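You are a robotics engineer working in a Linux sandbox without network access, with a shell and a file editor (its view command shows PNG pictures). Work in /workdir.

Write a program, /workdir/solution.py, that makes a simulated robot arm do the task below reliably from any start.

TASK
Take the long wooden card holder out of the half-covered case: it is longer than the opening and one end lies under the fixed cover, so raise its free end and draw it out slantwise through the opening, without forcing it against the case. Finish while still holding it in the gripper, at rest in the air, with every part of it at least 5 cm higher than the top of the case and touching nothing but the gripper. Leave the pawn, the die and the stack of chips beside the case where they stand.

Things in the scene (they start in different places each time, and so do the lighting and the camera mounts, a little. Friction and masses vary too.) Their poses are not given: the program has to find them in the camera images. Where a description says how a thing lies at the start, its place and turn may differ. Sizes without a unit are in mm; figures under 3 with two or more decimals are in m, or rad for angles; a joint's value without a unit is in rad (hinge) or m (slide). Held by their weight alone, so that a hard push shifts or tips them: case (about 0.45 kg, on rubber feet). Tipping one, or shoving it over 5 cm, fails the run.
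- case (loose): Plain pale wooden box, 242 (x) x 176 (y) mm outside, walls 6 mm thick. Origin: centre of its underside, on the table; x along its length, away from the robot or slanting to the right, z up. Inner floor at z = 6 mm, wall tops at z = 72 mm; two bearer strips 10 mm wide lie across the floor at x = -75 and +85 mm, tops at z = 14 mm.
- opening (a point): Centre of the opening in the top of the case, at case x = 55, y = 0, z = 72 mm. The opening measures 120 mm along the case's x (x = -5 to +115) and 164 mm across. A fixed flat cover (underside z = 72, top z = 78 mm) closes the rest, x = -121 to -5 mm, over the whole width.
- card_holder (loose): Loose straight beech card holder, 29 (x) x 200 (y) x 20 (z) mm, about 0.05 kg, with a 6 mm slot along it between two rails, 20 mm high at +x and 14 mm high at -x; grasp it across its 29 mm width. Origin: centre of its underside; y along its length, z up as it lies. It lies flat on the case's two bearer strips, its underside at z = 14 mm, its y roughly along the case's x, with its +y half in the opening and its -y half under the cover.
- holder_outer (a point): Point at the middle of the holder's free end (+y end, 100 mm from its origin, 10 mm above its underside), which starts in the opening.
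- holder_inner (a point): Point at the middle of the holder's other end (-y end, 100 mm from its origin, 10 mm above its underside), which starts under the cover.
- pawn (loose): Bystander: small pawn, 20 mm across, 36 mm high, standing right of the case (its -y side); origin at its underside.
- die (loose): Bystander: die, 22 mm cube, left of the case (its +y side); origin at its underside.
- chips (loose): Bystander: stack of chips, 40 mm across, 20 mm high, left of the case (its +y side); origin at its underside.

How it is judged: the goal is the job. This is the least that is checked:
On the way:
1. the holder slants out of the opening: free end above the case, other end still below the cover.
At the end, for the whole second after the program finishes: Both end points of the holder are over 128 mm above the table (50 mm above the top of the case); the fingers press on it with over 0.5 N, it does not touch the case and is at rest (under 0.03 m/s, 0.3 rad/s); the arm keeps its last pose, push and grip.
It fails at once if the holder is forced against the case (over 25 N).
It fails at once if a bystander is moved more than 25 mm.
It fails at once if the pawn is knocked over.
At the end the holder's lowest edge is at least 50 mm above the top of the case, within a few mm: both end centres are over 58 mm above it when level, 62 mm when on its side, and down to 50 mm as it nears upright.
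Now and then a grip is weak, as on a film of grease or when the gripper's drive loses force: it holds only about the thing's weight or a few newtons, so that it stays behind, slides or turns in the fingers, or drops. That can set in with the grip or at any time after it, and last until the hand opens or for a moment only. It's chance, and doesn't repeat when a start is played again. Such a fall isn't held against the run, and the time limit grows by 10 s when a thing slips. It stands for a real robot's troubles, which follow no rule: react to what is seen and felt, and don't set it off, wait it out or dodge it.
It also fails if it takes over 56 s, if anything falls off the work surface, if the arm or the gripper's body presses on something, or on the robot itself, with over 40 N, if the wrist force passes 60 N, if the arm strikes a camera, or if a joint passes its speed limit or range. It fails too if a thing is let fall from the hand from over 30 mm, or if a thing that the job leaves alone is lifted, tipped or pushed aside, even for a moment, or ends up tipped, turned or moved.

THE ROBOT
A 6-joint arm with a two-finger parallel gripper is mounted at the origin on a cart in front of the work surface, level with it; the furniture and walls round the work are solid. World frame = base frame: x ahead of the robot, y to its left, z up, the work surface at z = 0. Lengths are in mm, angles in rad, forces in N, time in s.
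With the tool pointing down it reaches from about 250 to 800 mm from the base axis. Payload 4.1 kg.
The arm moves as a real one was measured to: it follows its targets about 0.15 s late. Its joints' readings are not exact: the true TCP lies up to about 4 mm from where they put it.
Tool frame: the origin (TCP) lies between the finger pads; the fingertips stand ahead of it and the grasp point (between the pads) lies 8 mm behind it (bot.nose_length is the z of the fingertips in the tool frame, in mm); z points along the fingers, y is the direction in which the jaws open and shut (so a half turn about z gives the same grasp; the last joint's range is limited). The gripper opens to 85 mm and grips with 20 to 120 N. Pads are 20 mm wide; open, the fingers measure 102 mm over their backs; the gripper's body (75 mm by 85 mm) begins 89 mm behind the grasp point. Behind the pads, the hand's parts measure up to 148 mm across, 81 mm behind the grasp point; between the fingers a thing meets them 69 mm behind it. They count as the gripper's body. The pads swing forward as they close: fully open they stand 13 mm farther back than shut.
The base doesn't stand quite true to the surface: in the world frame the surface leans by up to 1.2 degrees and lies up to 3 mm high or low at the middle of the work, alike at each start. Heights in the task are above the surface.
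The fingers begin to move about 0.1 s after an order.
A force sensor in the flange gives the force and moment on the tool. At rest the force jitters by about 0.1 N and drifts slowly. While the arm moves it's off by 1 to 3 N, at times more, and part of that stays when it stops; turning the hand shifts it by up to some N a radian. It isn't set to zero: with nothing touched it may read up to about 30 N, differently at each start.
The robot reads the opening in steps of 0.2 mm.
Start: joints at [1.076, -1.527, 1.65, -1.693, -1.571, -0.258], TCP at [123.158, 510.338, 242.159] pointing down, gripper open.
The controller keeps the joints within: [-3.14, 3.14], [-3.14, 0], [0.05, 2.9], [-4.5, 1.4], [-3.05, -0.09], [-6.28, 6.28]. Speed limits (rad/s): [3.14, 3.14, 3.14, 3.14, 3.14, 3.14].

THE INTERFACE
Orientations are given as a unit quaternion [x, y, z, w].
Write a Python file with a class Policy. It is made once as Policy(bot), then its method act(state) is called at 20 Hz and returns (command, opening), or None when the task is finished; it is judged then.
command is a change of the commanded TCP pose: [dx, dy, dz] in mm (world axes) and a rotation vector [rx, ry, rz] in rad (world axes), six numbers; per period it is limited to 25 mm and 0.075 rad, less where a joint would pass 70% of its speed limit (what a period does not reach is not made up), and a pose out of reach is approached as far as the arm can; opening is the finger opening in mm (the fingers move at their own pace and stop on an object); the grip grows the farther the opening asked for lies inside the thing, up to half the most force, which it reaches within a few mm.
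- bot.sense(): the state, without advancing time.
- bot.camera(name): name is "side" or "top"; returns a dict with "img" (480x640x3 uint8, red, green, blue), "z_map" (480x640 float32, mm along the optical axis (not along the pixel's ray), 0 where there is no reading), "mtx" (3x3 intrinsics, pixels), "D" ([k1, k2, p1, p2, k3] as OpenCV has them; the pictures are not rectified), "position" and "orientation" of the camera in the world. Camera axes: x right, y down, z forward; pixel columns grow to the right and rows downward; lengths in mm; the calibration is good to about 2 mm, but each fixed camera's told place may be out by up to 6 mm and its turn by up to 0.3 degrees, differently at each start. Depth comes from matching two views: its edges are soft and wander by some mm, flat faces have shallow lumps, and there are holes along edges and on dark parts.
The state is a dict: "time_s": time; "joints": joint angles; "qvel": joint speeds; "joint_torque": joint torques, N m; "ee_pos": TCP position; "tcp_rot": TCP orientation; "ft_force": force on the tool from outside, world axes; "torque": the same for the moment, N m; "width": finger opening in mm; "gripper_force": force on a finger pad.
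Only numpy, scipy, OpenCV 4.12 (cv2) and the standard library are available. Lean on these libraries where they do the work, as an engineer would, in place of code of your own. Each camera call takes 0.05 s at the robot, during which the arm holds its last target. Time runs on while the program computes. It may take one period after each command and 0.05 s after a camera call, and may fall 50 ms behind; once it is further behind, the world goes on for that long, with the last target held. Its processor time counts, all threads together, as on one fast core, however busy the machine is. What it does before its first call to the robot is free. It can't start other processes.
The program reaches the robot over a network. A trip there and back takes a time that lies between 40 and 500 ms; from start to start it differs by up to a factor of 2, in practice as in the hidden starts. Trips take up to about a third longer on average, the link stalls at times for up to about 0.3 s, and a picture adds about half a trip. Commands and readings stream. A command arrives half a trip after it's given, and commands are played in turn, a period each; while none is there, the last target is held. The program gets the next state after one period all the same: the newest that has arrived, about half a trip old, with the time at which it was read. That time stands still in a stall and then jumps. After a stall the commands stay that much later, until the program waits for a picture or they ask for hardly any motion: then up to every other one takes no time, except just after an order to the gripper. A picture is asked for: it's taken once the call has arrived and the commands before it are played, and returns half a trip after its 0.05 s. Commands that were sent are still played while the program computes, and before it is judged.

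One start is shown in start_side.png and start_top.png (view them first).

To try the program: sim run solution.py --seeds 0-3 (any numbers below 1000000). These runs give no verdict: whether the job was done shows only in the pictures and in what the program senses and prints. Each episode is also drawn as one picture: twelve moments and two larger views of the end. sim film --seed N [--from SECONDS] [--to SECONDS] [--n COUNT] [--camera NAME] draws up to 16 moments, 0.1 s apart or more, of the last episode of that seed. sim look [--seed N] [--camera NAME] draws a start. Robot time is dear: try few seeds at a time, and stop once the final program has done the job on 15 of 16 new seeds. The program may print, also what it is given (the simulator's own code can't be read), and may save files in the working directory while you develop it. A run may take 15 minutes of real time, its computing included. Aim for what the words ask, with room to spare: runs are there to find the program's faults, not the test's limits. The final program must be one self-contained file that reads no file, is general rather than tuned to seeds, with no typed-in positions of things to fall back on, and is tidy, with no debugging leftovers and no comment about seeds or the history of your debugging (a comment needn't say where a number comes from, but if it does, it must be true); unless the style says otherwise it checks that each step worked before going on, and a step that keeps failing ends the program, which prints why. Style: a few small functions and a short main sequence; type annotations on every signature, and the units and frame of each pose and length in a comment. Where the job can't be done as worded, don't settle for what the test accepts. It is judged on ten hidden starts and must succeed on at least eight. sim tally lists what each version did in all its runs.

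View /workdir/start_side.png

View /workdir/start_top.png

```bash
cd /workdir; ls -la; sim --help; sim run --help; sim look --help; sim film --help; python3 -V; nproc; python3 -c "import matplotlib; print(1)"
```

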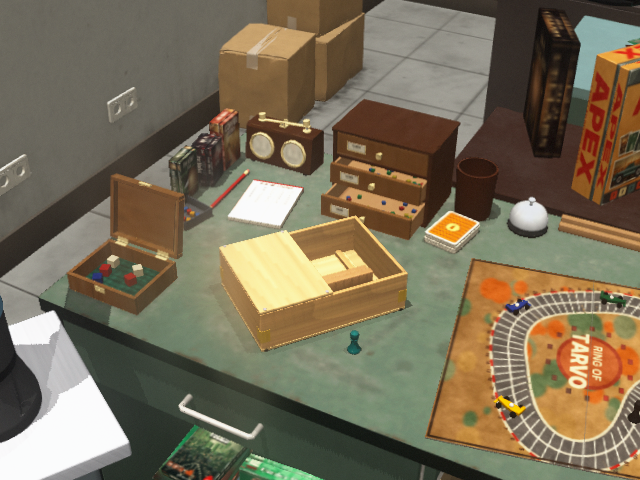

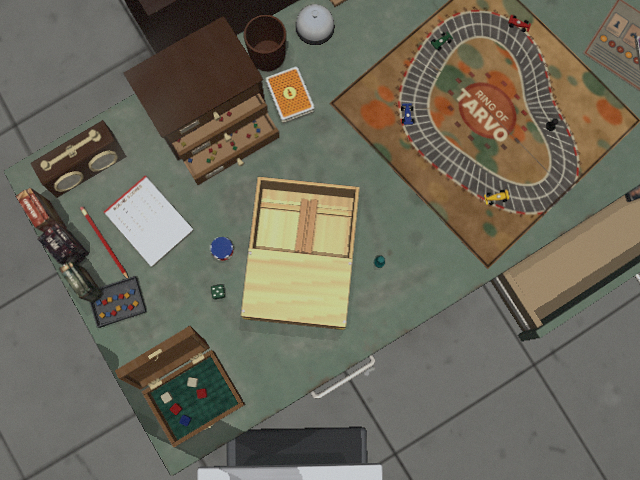

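```text
total 1000
drwxr-xr-x  3 agent agent   4096 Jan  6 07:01 .
drwxr-xr-x 23 root  root    4096 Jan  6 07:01 ..
drwxr-xr-x  2 agent agent   4096 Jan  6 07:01 pics
-rw-r--r--  1 agent agent 472682 Jan  1  1970 start_side.png
-rw-r--r--  1 agent agent 534025 Jan  1  1970 start_top.png
usage: sim [-h] {run,look,film,tally} ...

positional arguments:
  {run,look,film,tally}

options:
  -h, --help            show this help message and exit
usage: sim run [-h] [--seeds SEEDS] [--film] program

positional arguments:
  program

options:
  -h, --help     show this help message and exit
  --seeds SEEDS
  --film
usage: sim look [-h] [--seed SEED] [--camera CAMERA]

options:
  -h, --help       show this help message and exit
  --seed SEED
  --camera CAMERA
usage: sim film [-h] [--seed SEED] [--from START] [--to STOP] [--n N]
                [--camera CAMERA]

options:
  -h, --help       show this help message and exit
  --seed SEED
  --from START
  --to STOP
  --n N
  --camera CAMERA
Python 3.13.15
4
Traceback (most recent call last):
  File "<string>", line 1, in <module>
    import matplotlib; print(1)
    ^^^^^^^^^^^^^^^^^
ModuleNotFoundError: No module named 'matplotlib'
```

```bash
cd /workdir; mkdir -p dev data; cat > dev/grab.py <<'E'
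import numpy as np, pickle, time, os
class Policy:
    def __init__(s,bot):
        s.bot=bot
        d={c:bot.camera(c) for c in("top","side")}
        d['top2']=bot.camera('top'); d['state']=bot.sense()
        print(d['state'],bot.nose_length,[a for a in dir(bot) if a[0]!='_'])
        for c in("top","side"): print({k:v for k,v in d[c].items() if k not in('img','z_map')})
        pickle.dump(d,open(f'/workdir/data/g{time.time_ns()}.pkl','wb'))
    def act(s,st): return None
E
sim run dev/grab.py --seeds 0-5; ls data pics
```

```text
seed 0: ran (2.32 s)
  peaks (forces smoothed over 0.04 s; joint_speed as a share of its limit): {'wrist_N': 0.02, 'joint_speed': 0.0}
  printed:
    {'time_s': 0.9, 'joints': array([ 1.075896, -1.527096,  1.649604, -1.6932  , -1.5708  , -0.258096]), 'qvel': array([-1.08552584e-03,  5.10438551e-05,  4.65589105e-04,  6.49636661e-04,
           -3.97681600e-04,  1.52517088e-03]), 'joint_torque': array([-1.30075788e-01, -2.44535020e+01, -2.30203855e+01, -2.54255078e+00,
            4.86862344e-03,  5.06935426e-03]), 'ee_pos': array([123.15928836, 510.33614242, 242.15471577]), 'tcp_rot': array([ 7.85683567e-01,  6.18628588e-01, -4.71327475e-05,  2.24253708e-05]), 'ft_force': array([ 2.24011855,  4.03505204, -6.53441876]), 'torque': array([ 0.09732462, -0.13415647, -0.04588182]), 'gripper_force': 0.0, 'width': 85.44} 11.0 ['PlanningError', 'camera', 'nose_length', 'sense']
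    {'mtx': array([[780.63585002,   0.        , 306.92831001],
           [  0.        , 780.63585002, 238.61508789],
           [  0.        ,   0.        ,   1.        ]]), 'D': array([-0.14936165,  0.        ,  0.        ,  0.        ,  0.        ]), 'position': array([ 336.4774365 ,    3.40704189, 1365.82444564]), 'orientation': array([ 0.70591351, -0.70334769,  0.063149  , -0.0547754 ])}
    {'mtx': array([[836.10545464,   0.        , 335.42512913],
           [  0.        , 836.10545464, 247.73007804],
           [  0.        ,   0.        ,   1.        ]]), 'D': array([-0.18403104,  0.        ,  0.        ,  0.        ,  0.        ]), 'position': array([ -66.29514353, -915.60846649,  836.23424822]), 'orientation': array([ 0.84717038, -0.27298753,  0.13067273, -0.4366976 ])}
seed 1: ran (2.29 s)
  peaks (forces smoothed over 0.04 s; joint_speed as a share of its limit): {'wrist_N': 0.02, 'joint_speed': 0.0}
  printed:
    {'time_s': 0.8667, 'joints': array([ 1.075896, -1.527096,  1.649592, -1.693188, -1.5708  , -0.258096]), 'qvel': array([ 2.38869659e-03,  7.64783893e-04,  1.08624132e-04,  2.08249025e-03,
           -1.49619093e-04,  4.35756956e-05]), 'joint_torque': array([-1.21090610e-01, -2.44596366e+01, -2.30274672e+01, -2.54788724e+00,
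            2.13721449e-03,  9.55691061e-03]), 'ee_pos': array([123.15956136, 510.33664826, 242.15938452]), 'tcp_rot': array([ 7.85683567e-01,  6.18628588e-01, -4.71327475e-05,  2.24253708e-05]), 'ft_force': array([ 0.60067332, -4.04477535, -1.61443117]), 'torque': array([-0.0471245 ,  0.01093194, -0.03326097]), 'gripper_force': 0.0, 'width': 85.44} 11.0 ['PlanningError', 'camera', 'nose_length', 'sense']
    {'mtx': array([[780.63585002,   0.        , 306.92831001],
           [  0.        , 780.63585002, 238.61508789],
           [  0.        ,   0.        ,   1.        ]]), 'D': array([-0.14936165,  0.        ,  0.        ,  0.        ,  0.        ]), 'position': array([ 336.23842336,   -7.32727008, 1361.44719309]), 'orientation': array([-0.69887751,  0.71164619, -0.0557156 ,  0.04500777])}
    {'mtx': array([[836.10545464,   0.        , 335.42512913],
           [  0.        , 836.10545464, 247.73007804],
           [  0.        ,   0.        ,   1.        ]]), 'D': array([-0.18403104,  0.        ,  0.        ,  0.        ,  0.        ]), 'position': array([ -48.63320041, -910.38846303,  859.32580132]), 'orientation': array([ 0.85689952, -0.26724331,  0.12825868, -0.42172733])}
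seed 2: ran (2.19 s)
  peaks (forces smoothed over 0.04 s; joint_speed as a share of its limit): {'wrist_N': 0.02, 'joint_speed': 0.0}
  printed:
    {'time_s': 0.8167, 'joints': array([ 1.075908, -1.527108,  1.649592, -1.6932  , -1.5708  , -0.258108]), 'qvel': array([ 0.00254627,  0.00097776, -0.00093241,  0.00128912, -0.00134531,
           -0.00157313]), 'joint_torque': array([-1.30860596e-01, -2.44612094e+01, -2.30236359e+01, -2.53167442e+00,
            2.97947413e-04, -1.02907098e-03]), 'ee_pos': array([123.15468186, 510.34043221, 242.16667538]), 'tcp_rot': array([ 7.85676144e-01,  6.18638016e-01, -3.61220426e-05,  1.76541677e-05]), 'ft_force': array([-0.05273555, -1.14667326, -5.59148702]), 'torque': array([ 0.04177042,  0.07513689, -0.01213963]), 'gripper_force': 0.0, 'width': 85.44} 11.0 ['PlanningError', 'camera', 'nose_length', 'sense']
    {'mtx': array([[780.63585002,   0.        , 306.92831001],
           [  0.        , 780.63585002, 238.61508789],
           [  0.        ,   0.        ,   1.        ]]), 'D': array([-0.14936165,  0.        ,  0.        ,  0.        ,  0.        ]), 'position': array([ 322.60987751,  -14.56638321, 1390.43606503]), 'orientation': array([-0.69450918,  0.71488006, -0.05908395,  0.05579058])}
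    {'mtx': array([[836.10545464,   0.        , 335.42512913],
           [  0.        , 836.10545464, 247.73007804],
           [  0.        ,   0.        ,   1.        ]]), 'D': array([-0.18403104,  0.        ,  0.        ,  0.        ,  0.        ]), 'position': array([ -43.57097583, -915.48943149,  854.44552414]), 'orientation': array([ 0.84842684, -0.26334083,  0.12898085, -0.44066704])}
seed 3: ran (2.03 s)
  peaks (forces smoothed over 0.04 s; joint_speed as a share of its limit): {'wrist_N': 0.02, 'joint_speed': 0.0}
  printed:
    {'time_s': 0.6583, 'joints': array([ 1.075908, -1.527108,  1.649592, -1.6932  , -1.5708  , -0.258096]), 'qvel': array([-0.00074997,  0.00087528, -0.0004393 ,  0.0014603 ,  0.00099926,
            0.00254054]), 'joint_torque': array([-1.25612253e-01, -2.44557435e+01, -2.30248449e+01, -2.55066562e+00,
            4.61057981e-03,  3.70547044e-03]), 'ee_pos': array([123.15468186, 510.34043221, 242.16667538]), 'tcp_rot': array([ 7.85679856e-01,  6.18633302e-01, -3.61219367e-05,  1.76543845e-05]), 'ft_force': array([2.01831591, 0.1813031 , 0.4730968 ]), 'torque': array([ 0.00933797, -0.01958791, -0.00793622]), 'gripper_force': 0.0, 'width': 85.44} 11.0 ['PlanningError', 'camera', 'nose_length', 'sense']
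    {'mtx': array([[780.63585002,   0.        , 306.92831001],
           [  0.        , 780.63585002, 238.61508789],
           [  0.        ,   0.        ,   1.        ]]), 'D': array([-0.14936165,  0.        ,  0.        ,  0.        ,  0.        ]), 'position': array([ 337.84261662,  -15.04289819, 1385.30498398]), 'orientation': array([-0.70088943,  0.70933305, -0.05505601,  0.05068991])}
    {'mtx': array([[836.10545464,   0.        , 335.42512913],
           [  0.        , 836.10545464, 247.73007804],
           [  0.        ,   0.        ,   1.        ]]), 'D': array([-0.18403104,  0.        ,  0.        ,  0.        ,  0.        ]), 'position': array([ -66.62955139, -917.97824555,  851.24574569]), 'orientation': array([ 0.85595134, -0.24923074,  0.14195151, -0.43021055])}
seed 4: ran (2.07 s)
  peaks (forces smoothed over 0.04 s; joint_speed as a share of its limit): {'wrist_N': 0.02, 'joint_speed': 0.0}
  printed:
    {'time_s': 0.7083, 'joints': array([ 1.075896, -1.527108,  1.649592, -1.6932  , -1.5708  , -0.258108]), 'qvel': array([-6.94296656e-04,  7.34689392e-05, -8.98592082e-04, -1.57462264e-03,
            1.80535724e-03, -1.81522861e-03]), 'joint_torque': array([-1.28970335e-01, -2.44615986e+01, -2.30135160e+01, -2.53504754e+00,
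            1.76407000e-03, -4.05448903e-03]), 'ee_pos': array([123.16080593, 510.33895431, 242.16667538]), 'tcp_rot': array([ 7.85679856e-01,  6.18633302e-01, -3.61221486e-05,  1.76539510e-05]), 'ft_force': array([-5.25028761, -0.29458627, -1.51660985]), 'torque': array([ 0.00271393,  0.15939228, -0.05327081]), 'gripper_force': 0.0, 'width': 85.44} 11.0 ['PlanningError', 'camera', 'nose_length', 'sense']
    {'mtx': array([[780.63585002,   0.        , 306.92831001],
           [  0.        , 780.63585002, 238.61508789],
           [  0.        ,   0.        ,   1.        ]]), 'D': array([-0.14936165,  0.        ,  0.        ,  0.        ,  0.        ]), 'position': array([ 338.41680925,   -9.15406469, 1358.05527771]), 'orientation': array([-0.69340871,  0.71553596, -0.06542449,  0.05396555])}
    {'mtx': array([[836.10545464,   0.        , 335.42512913],
           [  0.        , 836.10545464, 247.73007804],
           [  0.        ,   0.        ,   1.        ]]), 'D': array([-0.18403104,  0.        ,  0.        ,  0.        ,  0.        ]), 'position': array([ -59.61409537, -909.11239468,  859.9131107 ]), 'orientation': array([ 0.85352111, -0.25959596,  0.14198426, -0.4288964 ])}
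seed 5: ran (2.08 s)
  peaks (forces smoothed over 0.04 s; joint_speed as a share of its limit): {'wrist_N': 0.02, 'joint_speed': 0.0}
  printed:
    {'time_s': 0.725, 'joints': array([ 1.075908, -1.527096,  1.649604, -1.6932  , -1.5708  , -0.258108]), 'qvel': array([ 7.47710100e-04,  1.25828201e-03, -3.16791132e-05, -2.71735124e-03,
           -1.21832390e-03, -9.04413968e-04]), 'joint_torque': array([-1.26764095e-01, -2.44491886e+01, -2.30174172e+01, -2.53900975e+00,
            1.30864431e-02,  3.15372125e-03]), 'ee_pos': array([123.15316432, 510.33762029, 242.15471577]), 'tcp_rot': array([ 7.85676144e-01,  6.18638016e-01, -4.71327475e-05,  2.24253708e-05]), 'ft_force': array([ 0.92554876, -4.69633301, -0.97627605]), 'torque': array([-0.27651304, -0.08661486,  0.19113374]), 'gripper_force': 0.0, 'width': 85.44} 11.0 ['PlanningError', 'camera', 'nose_length', 'sense']
    {'mtx': array([[780.63585002,   0.        , 306.92831001],
           [  0.        , 780.63585002, 238.61508789],
           [  0.        ,   0.        ,   1.        ]]), 'D': array([-0.14936165,  0.        ,  0.        ,  0.        ,  0.        ]), 'position': array([ 312.93932273,   -8.6730168 , 1388.14802942]), 'orientation': array([-0.69778778,  0.71096023, -0.06597415,  0.05722923])}
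    {'mtx': array([[836.10545464,   0.        , 335.42512913],
           [  0.        , 836.10545464, 247.73007804],
           [  0.        ,   0.        ,   1.        ]]), 'D': array([-0.18403104,  0.        ,  0.        ,  0.        ,  0.        ]), 'position': array([ -37.7258411 , -920.72146898,  845.26969136]), 'orientation': array([ 0.85308781, -0.25470118,  0.12212846, -0.43869481])}
6 run
data:
g1799218887743420791.pkl
g1799218888246925276.pkl
g1799218888360333295.pkl
g1799218888450105127.pkl
g1799218895203579952.pkl
g1799218895238741216.pkl

pics:
```

```bash
cd /workdir; cat > dev/v.py <<'E'
import numpy as np,cv2,pickle,glob
from scipy.spatial.transform import Rotation as R
def cloud(c):
    v,u=np.mgrid[:480,:640]
    n=cv2.undistortPoints(np.stack([u,v],-1).reshape(-1,1,2).astype(np.float32),c['mtx'],c['D']).reshape(480,640,2)
    p=np.dstack([n,np.ones((480,640))])*c['z_map'][...,None]
    return p@R.from_quat(c['orientation']).as_matrix().T+c['position']
if __name__=='__main__':
  rows=[];rows2=[]
  for f in sorted(glob.glob('data/g*.pkl')):
    d=pickle.load(open(f,'rb'))
    for cam,rr,sl in(('top',rows,np.s_[140:360,190:430]),('side',rows2,np.s_[170:390,200:440])):
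      c=d[cam];P=cloud(c)
      h=cv2.applyColorMap(np.clip((P[...,2]+10)*2.5,0,255).astype(np.uint8),cv2.COLORMAP_TURBO);h[c['z_map']==0]=0
      rr.append(cv2.resize(np.vstack([c['img'][...,::-1][sl],h[sl]]),None,fx=2,fy=2,interpolation=cv2.INTER_NEAREST))
  cv2.imwrite('pics/a.png',np.vstack([np.hstack(rows[:3]),np.hstack(rows[3:6])]))
  cv2.imwrite('pics/b.png',np.vstack([np.hstack(rows2[:3]),np.hstack(rows2[3:6])]))
E
python3 dev/v.py
```

View /workdir/pics/a.png

View /workdir/pics/b.png

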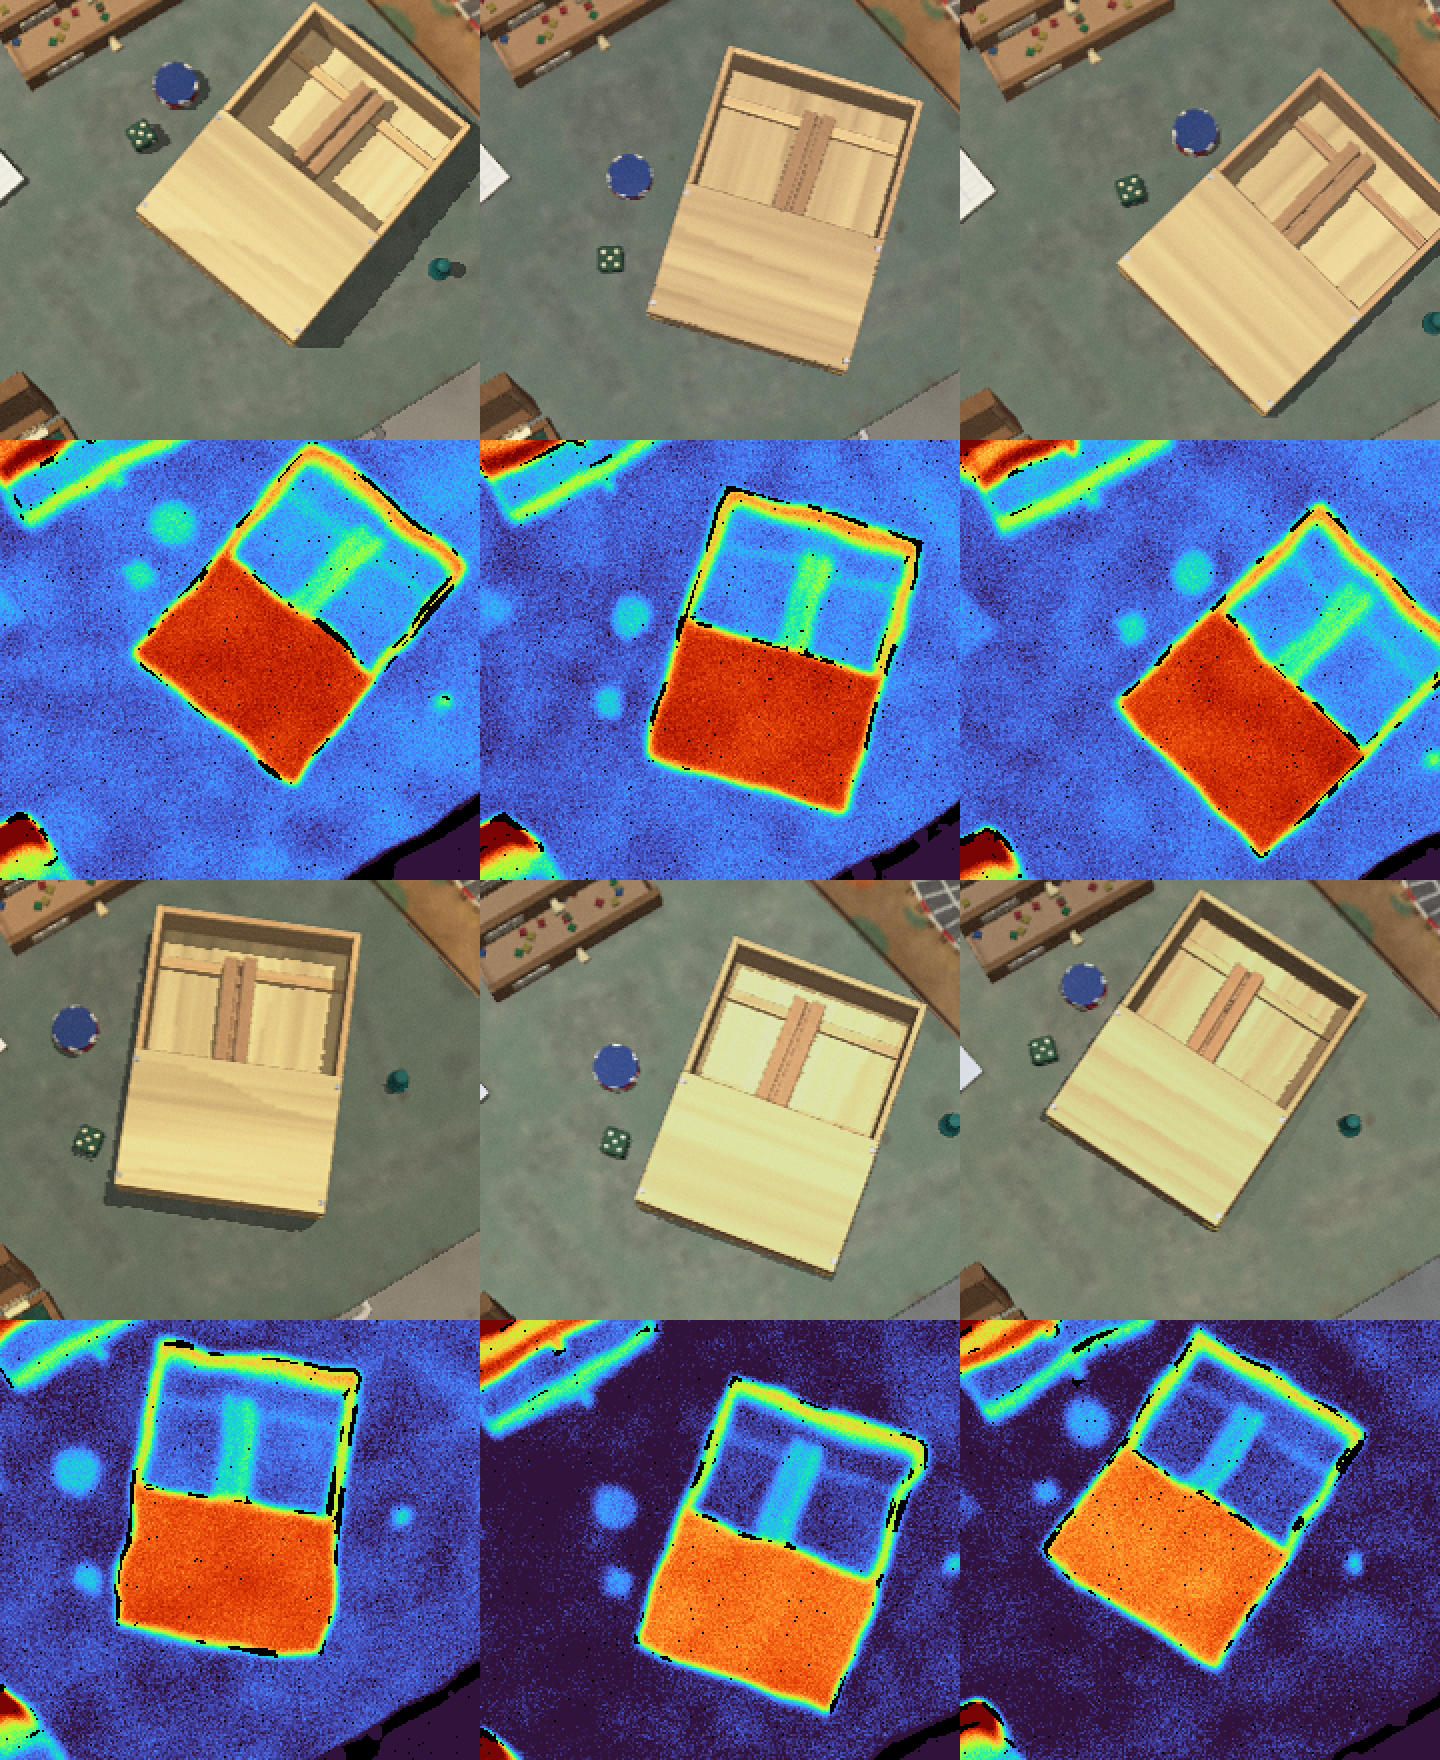

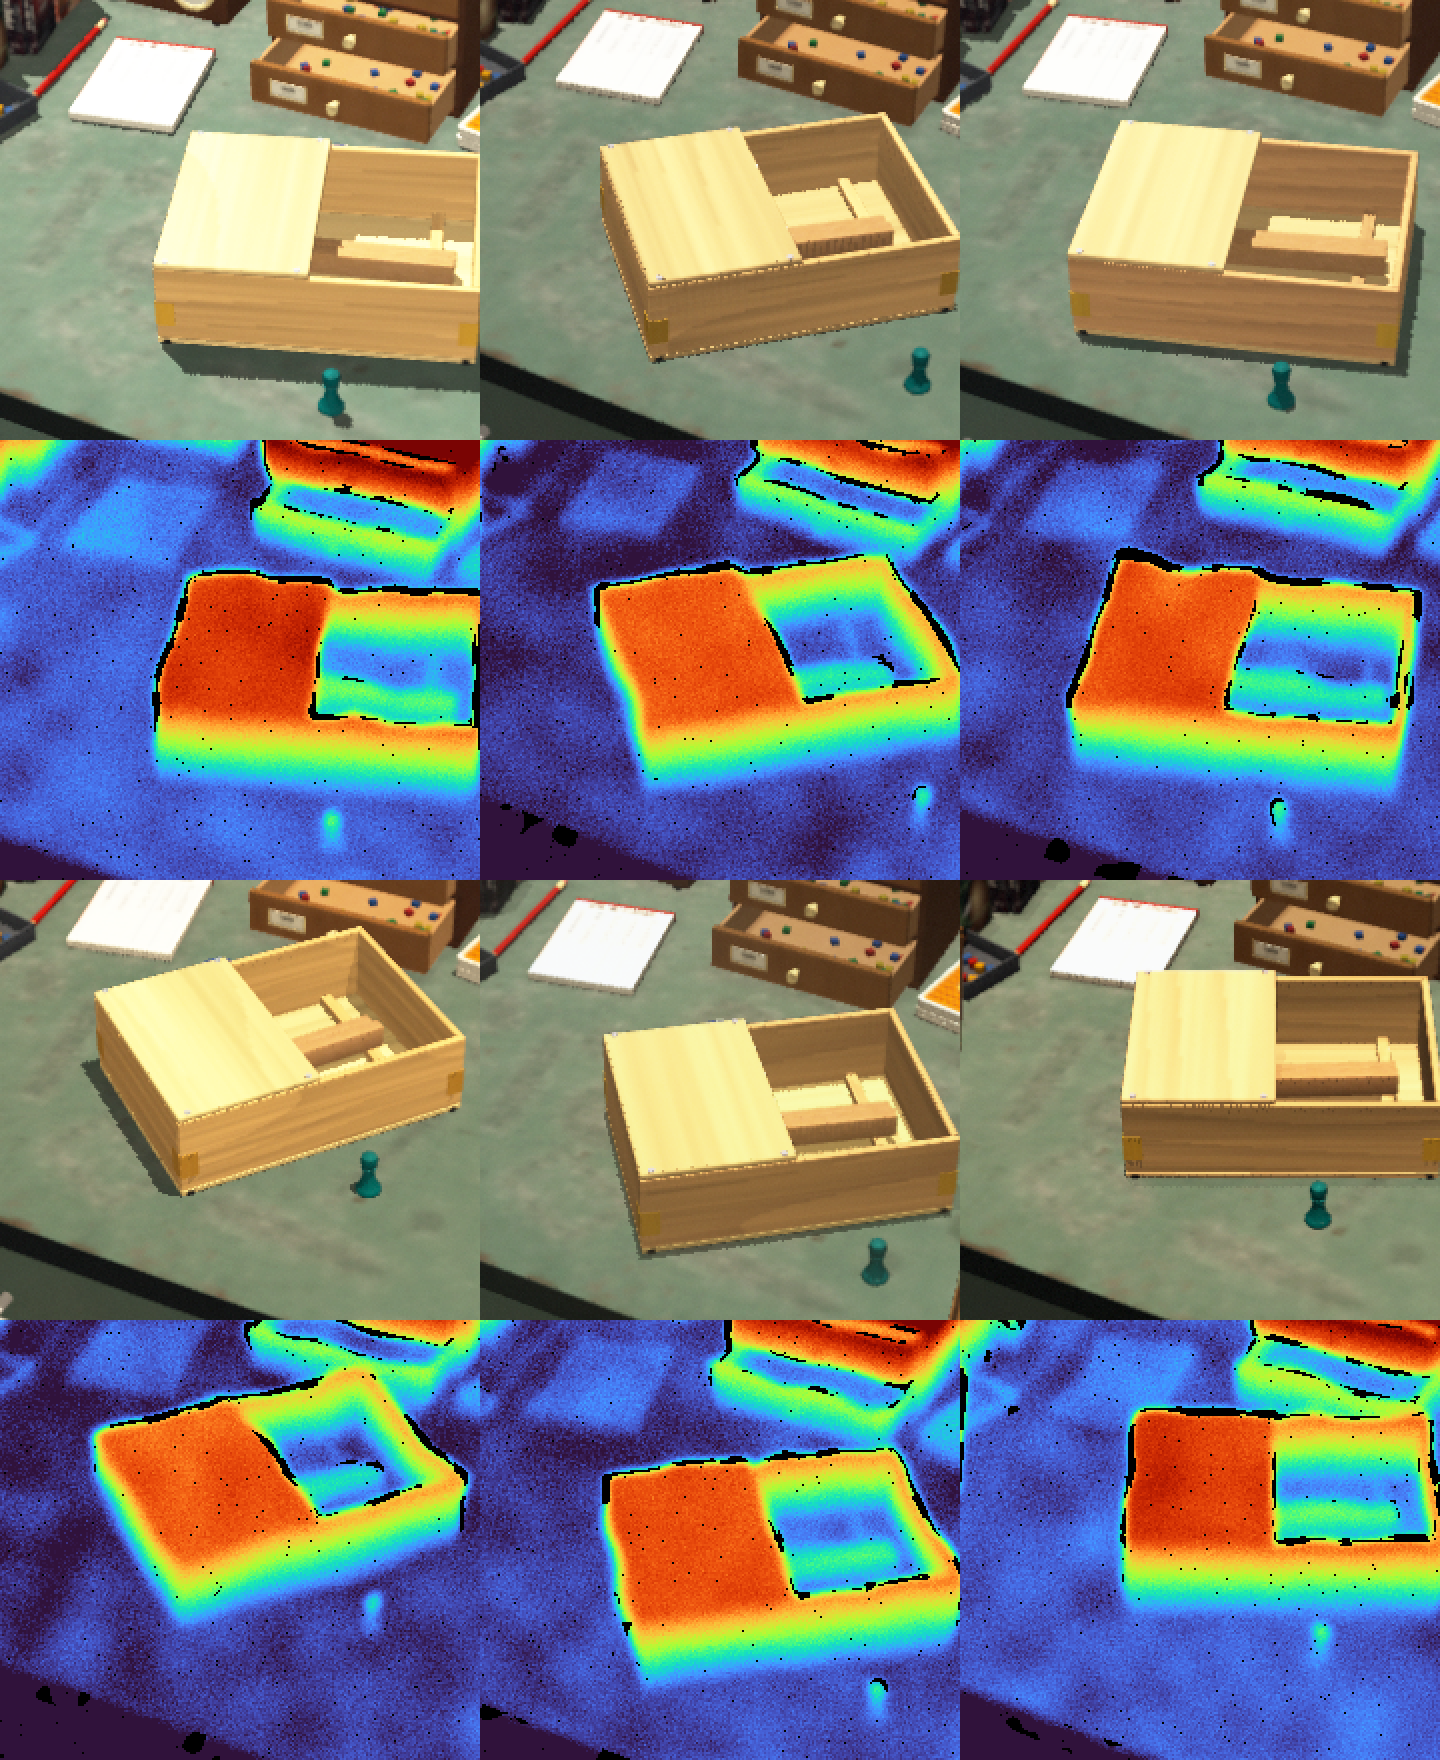

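```bash
cd /workdir; cat > dev/p.py <<'E'
import numpy as np,cv2,pickle,glob,time,sys
from scipy.spatial.transform import Rotation as R
from scipy.optimize import least_squares
sys.path.insert(0,'dev')
from v import cloud
B=np.array([[-121,121,-88,88,0,6],[-121,-115,-88,88,0,72],[115,121,-88,88,0,72],[-121,121,-88,-82,0,72],[-121,121,82,88,0,72],[-121,-5,-88,88,72,78],[-80,-70,-82,82,6,14],[80,90,-82,82,6,14],[-2000,2000,-2000,2000,-100,0]],float)
def sdf(p,B=B):
    c=(B[:,0::2]+B[:,1::2])/2;h=(B[:,1::2]-B[:,0::2])/2
    q=np.abs(p[:,None]-c)-h
    return (np.linalg.norm(np.maximum(q,0),axis=2)+np.minimum(q.max(2),0)).min(1)
def guess(c):
    P=cloud(c);ok=c['z_map']>0
    r=np.hypot(P[...,0],P[...,1])
    t=np.median(P[...,2][ok&(abs(P[...,2])<25)&(r>250)&(r<800)])
    m=(ok&(abs(P[...,2]-t-78)<14)).astype(np.uint8)
    m=cv2.morphologyEx(cv2.morphologyEx(m,cv2.MORPH_CLOSE,np.ones((3,3))),cv2.MORPH_OPEN,cv2.getStructuringElement(cv2.MORPH_ELLIPSE,(15,15)))
    n,l=cv2.connectedComponents(m);out=[]
    for i in range(1,n):
        (ce,(a,b),an)=cv2.minAreaRect(P[(l==i)&ok][:,:2].astype(np.float32))
        if a>b:a,b,an=b,a,an+90
        out.append((abs(a-116)+abs(b-176),ce,an,a,b))
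    out.sort();e,ce,an,a,b=out[0];print([round(o[0]) for o in out],a,b,t)
    d=np.array([np.cos(np.radians(an)),np.sin(np.radians(an))]);d*=np.sign(d@ce)
    return np.r_[ce+63*d,t,0,0,np.arctan2(d[1],d[0])]
def loc(P,x): return (P-x[:3])@R.from_euler('xyz',x[3:]).as_matrix()
def fit(c,x):
    P=cloud(c)[::3,::3][c['z_map'][::3,::3]>0];q=loc(P,x)
    P=P[(abs(q[:,0])<170)&(abs(q[:,1])<140)&(q[:,2]<100)&(q[:,2]>-20)]
    r=least_squares(lambda x:sdf(loc(P,x)),x,loss='cauchy',f_scale=3,x_scale=[1,1,1,.01,.01,.01],ftol=1e-4)
    return r.x,len(P),np.median(abs(r.fun))
def proj(c,p):
    q=(p-c['position'])@R.from_quat(c['orientation']).as_matrix()
    return cv2.projectPoints(q,np.zeros(3),np.zeros(3),c['mtx'],c['D'])[0][:,0]
if __name__=='__main__':
  np.set_printoptions(precision=1,suppress=True);T=[]
  for f in sorted(glob.glob('data/g*.pkl')):
    d=pickle.load(open(f,'rb'));g=guess(d['top']);row=[]
    for cam in('top','top2','side'):
        c=d[cam];t=time.process_time();x,n,e=fit(c,g);print(cam,x[:3],np.degrees(x[3:]),n,round(e,2),round(time.process_time()-t,2))
        if cam=='top2':continue
        M=R.from_euler('xyz',x[3:]).as_matrix()
        o=proj(c,x[None,:3]+[0,0,40])[0].astype(int)-[110,95]
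        im=cv2.resize(c['img'][o[1]:o[1]+190,o[0]:o[0]+220,::-1],None,fx=3,fy=3,interpolation=cv2.INTER_CUBIC)
        for poly in([[-121,-88,78],[-5,-88,78],[-5,88,78],[-121,88,78]],[[-5,-88,72],[121,-88,72],[121,88,72],[-5,88,72]]):
            u=(proj(c,np.array(poly)@M.T+x[:3])-o+.5)*3-.5
            cv2.polylines(im,[np.round(u).astype(np.int32)],True,(255,0,0),1)
        row.append(im)
    T.append(np.vstack(row))
  cv2.imwrite('pics/a.png',np.vstack([np.hstack(T[:3]),np.hstack(T[3:6])]))
E
OMP_NUM_THREADS=1 python3 dev/p.py
```

View /workdir/pics/a.png

```text
[8, 95, 189, 223] 117.902587890625 169.8737335205078 5.5887836371987305
top [564.7 -82.    5.2] [  0.1  -0.5 -40.5] 3142 2.08 0.38
top2 [563.8 -83.7   5.4] [ -0.5  -0.6 -41.3] 3166 2.05 0.22
side [558.9 -80.1   2.8] [  0.4  -0.3 -41.1] 2860 1.77 0.31
[5, 95, 185] 117.1124267578125 172.38966369628906 4.202420779333465
top [526.2 -84.4   4.1] [ -1.   -0.2 -17.8] 3169 2.08 0.3
top2 [527.7 -85.6   4. ] [ -0.8  -0.4 -17.5] 3188 2.07 0.25
side [530.2 -85.   -3.9] [ -0.3  -0.4 -17.6] 2903 1.59 0.4
[4, 91, 187] 116.25606536865234 172.22019958496094 4.227560676954795
top [520.7 -95.4   4.2] [ -0.4  -0.5 -44.3] 3301 2.01 0.18
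top2 [519.8 -93.7   4.3] [ -0.1  -0.5 -44.3] 3279 2.06 0.23
side [512.2 -93.7  -2.9] [ -0.6  -0.1 -45. ] 2937 1.69 0.45
[3, 96, 185] 117.6342544555664 177.0398406982422 -1.7177270498900725
top [538.3 -30.7  -2.6] [ -0.3   0.1 -10. ] 3261 2.11 0.5
top2 [538.7 -30.7  -2.7] [ -0.5   0.3 -10.8] 3282 2.12 0.41
side [540.5 -44.7  -4.9] [-0.4 -0.2 -9.9] 2770 1.74 0.27
[1, 98, 182, 231] 116.76639556884766 175.55499267578125 -7.304083590093796
top [536.9 -90.6  -7.8] [ -1.1  -0.1 -21.7] 3265 2.13 0.22
top2 [536.3 -89.8  -7.8] [ -0.9  -0.1 -22.7] 3229 2.01 0.36
side [539.6 -94.7  -1.7] [  0.   -0.6 -22.1] 2903 1.62 0.4
[4, 95, 188] 119.12931823730469 174.84336853027344 -6.73366081437598
top [568.1 -39.6  -7.7] [ -0.2  -0.3 -33.4] 3082 2.11 0.28
top2 [568.3 -39.9  -7.7] [ -0.4  -0.5 -33.4] 3096 2.08 0.2
side [563.7 -36.5   1. ] [  0.4   0.6 -33.9] 2698 1.89 0.31
```

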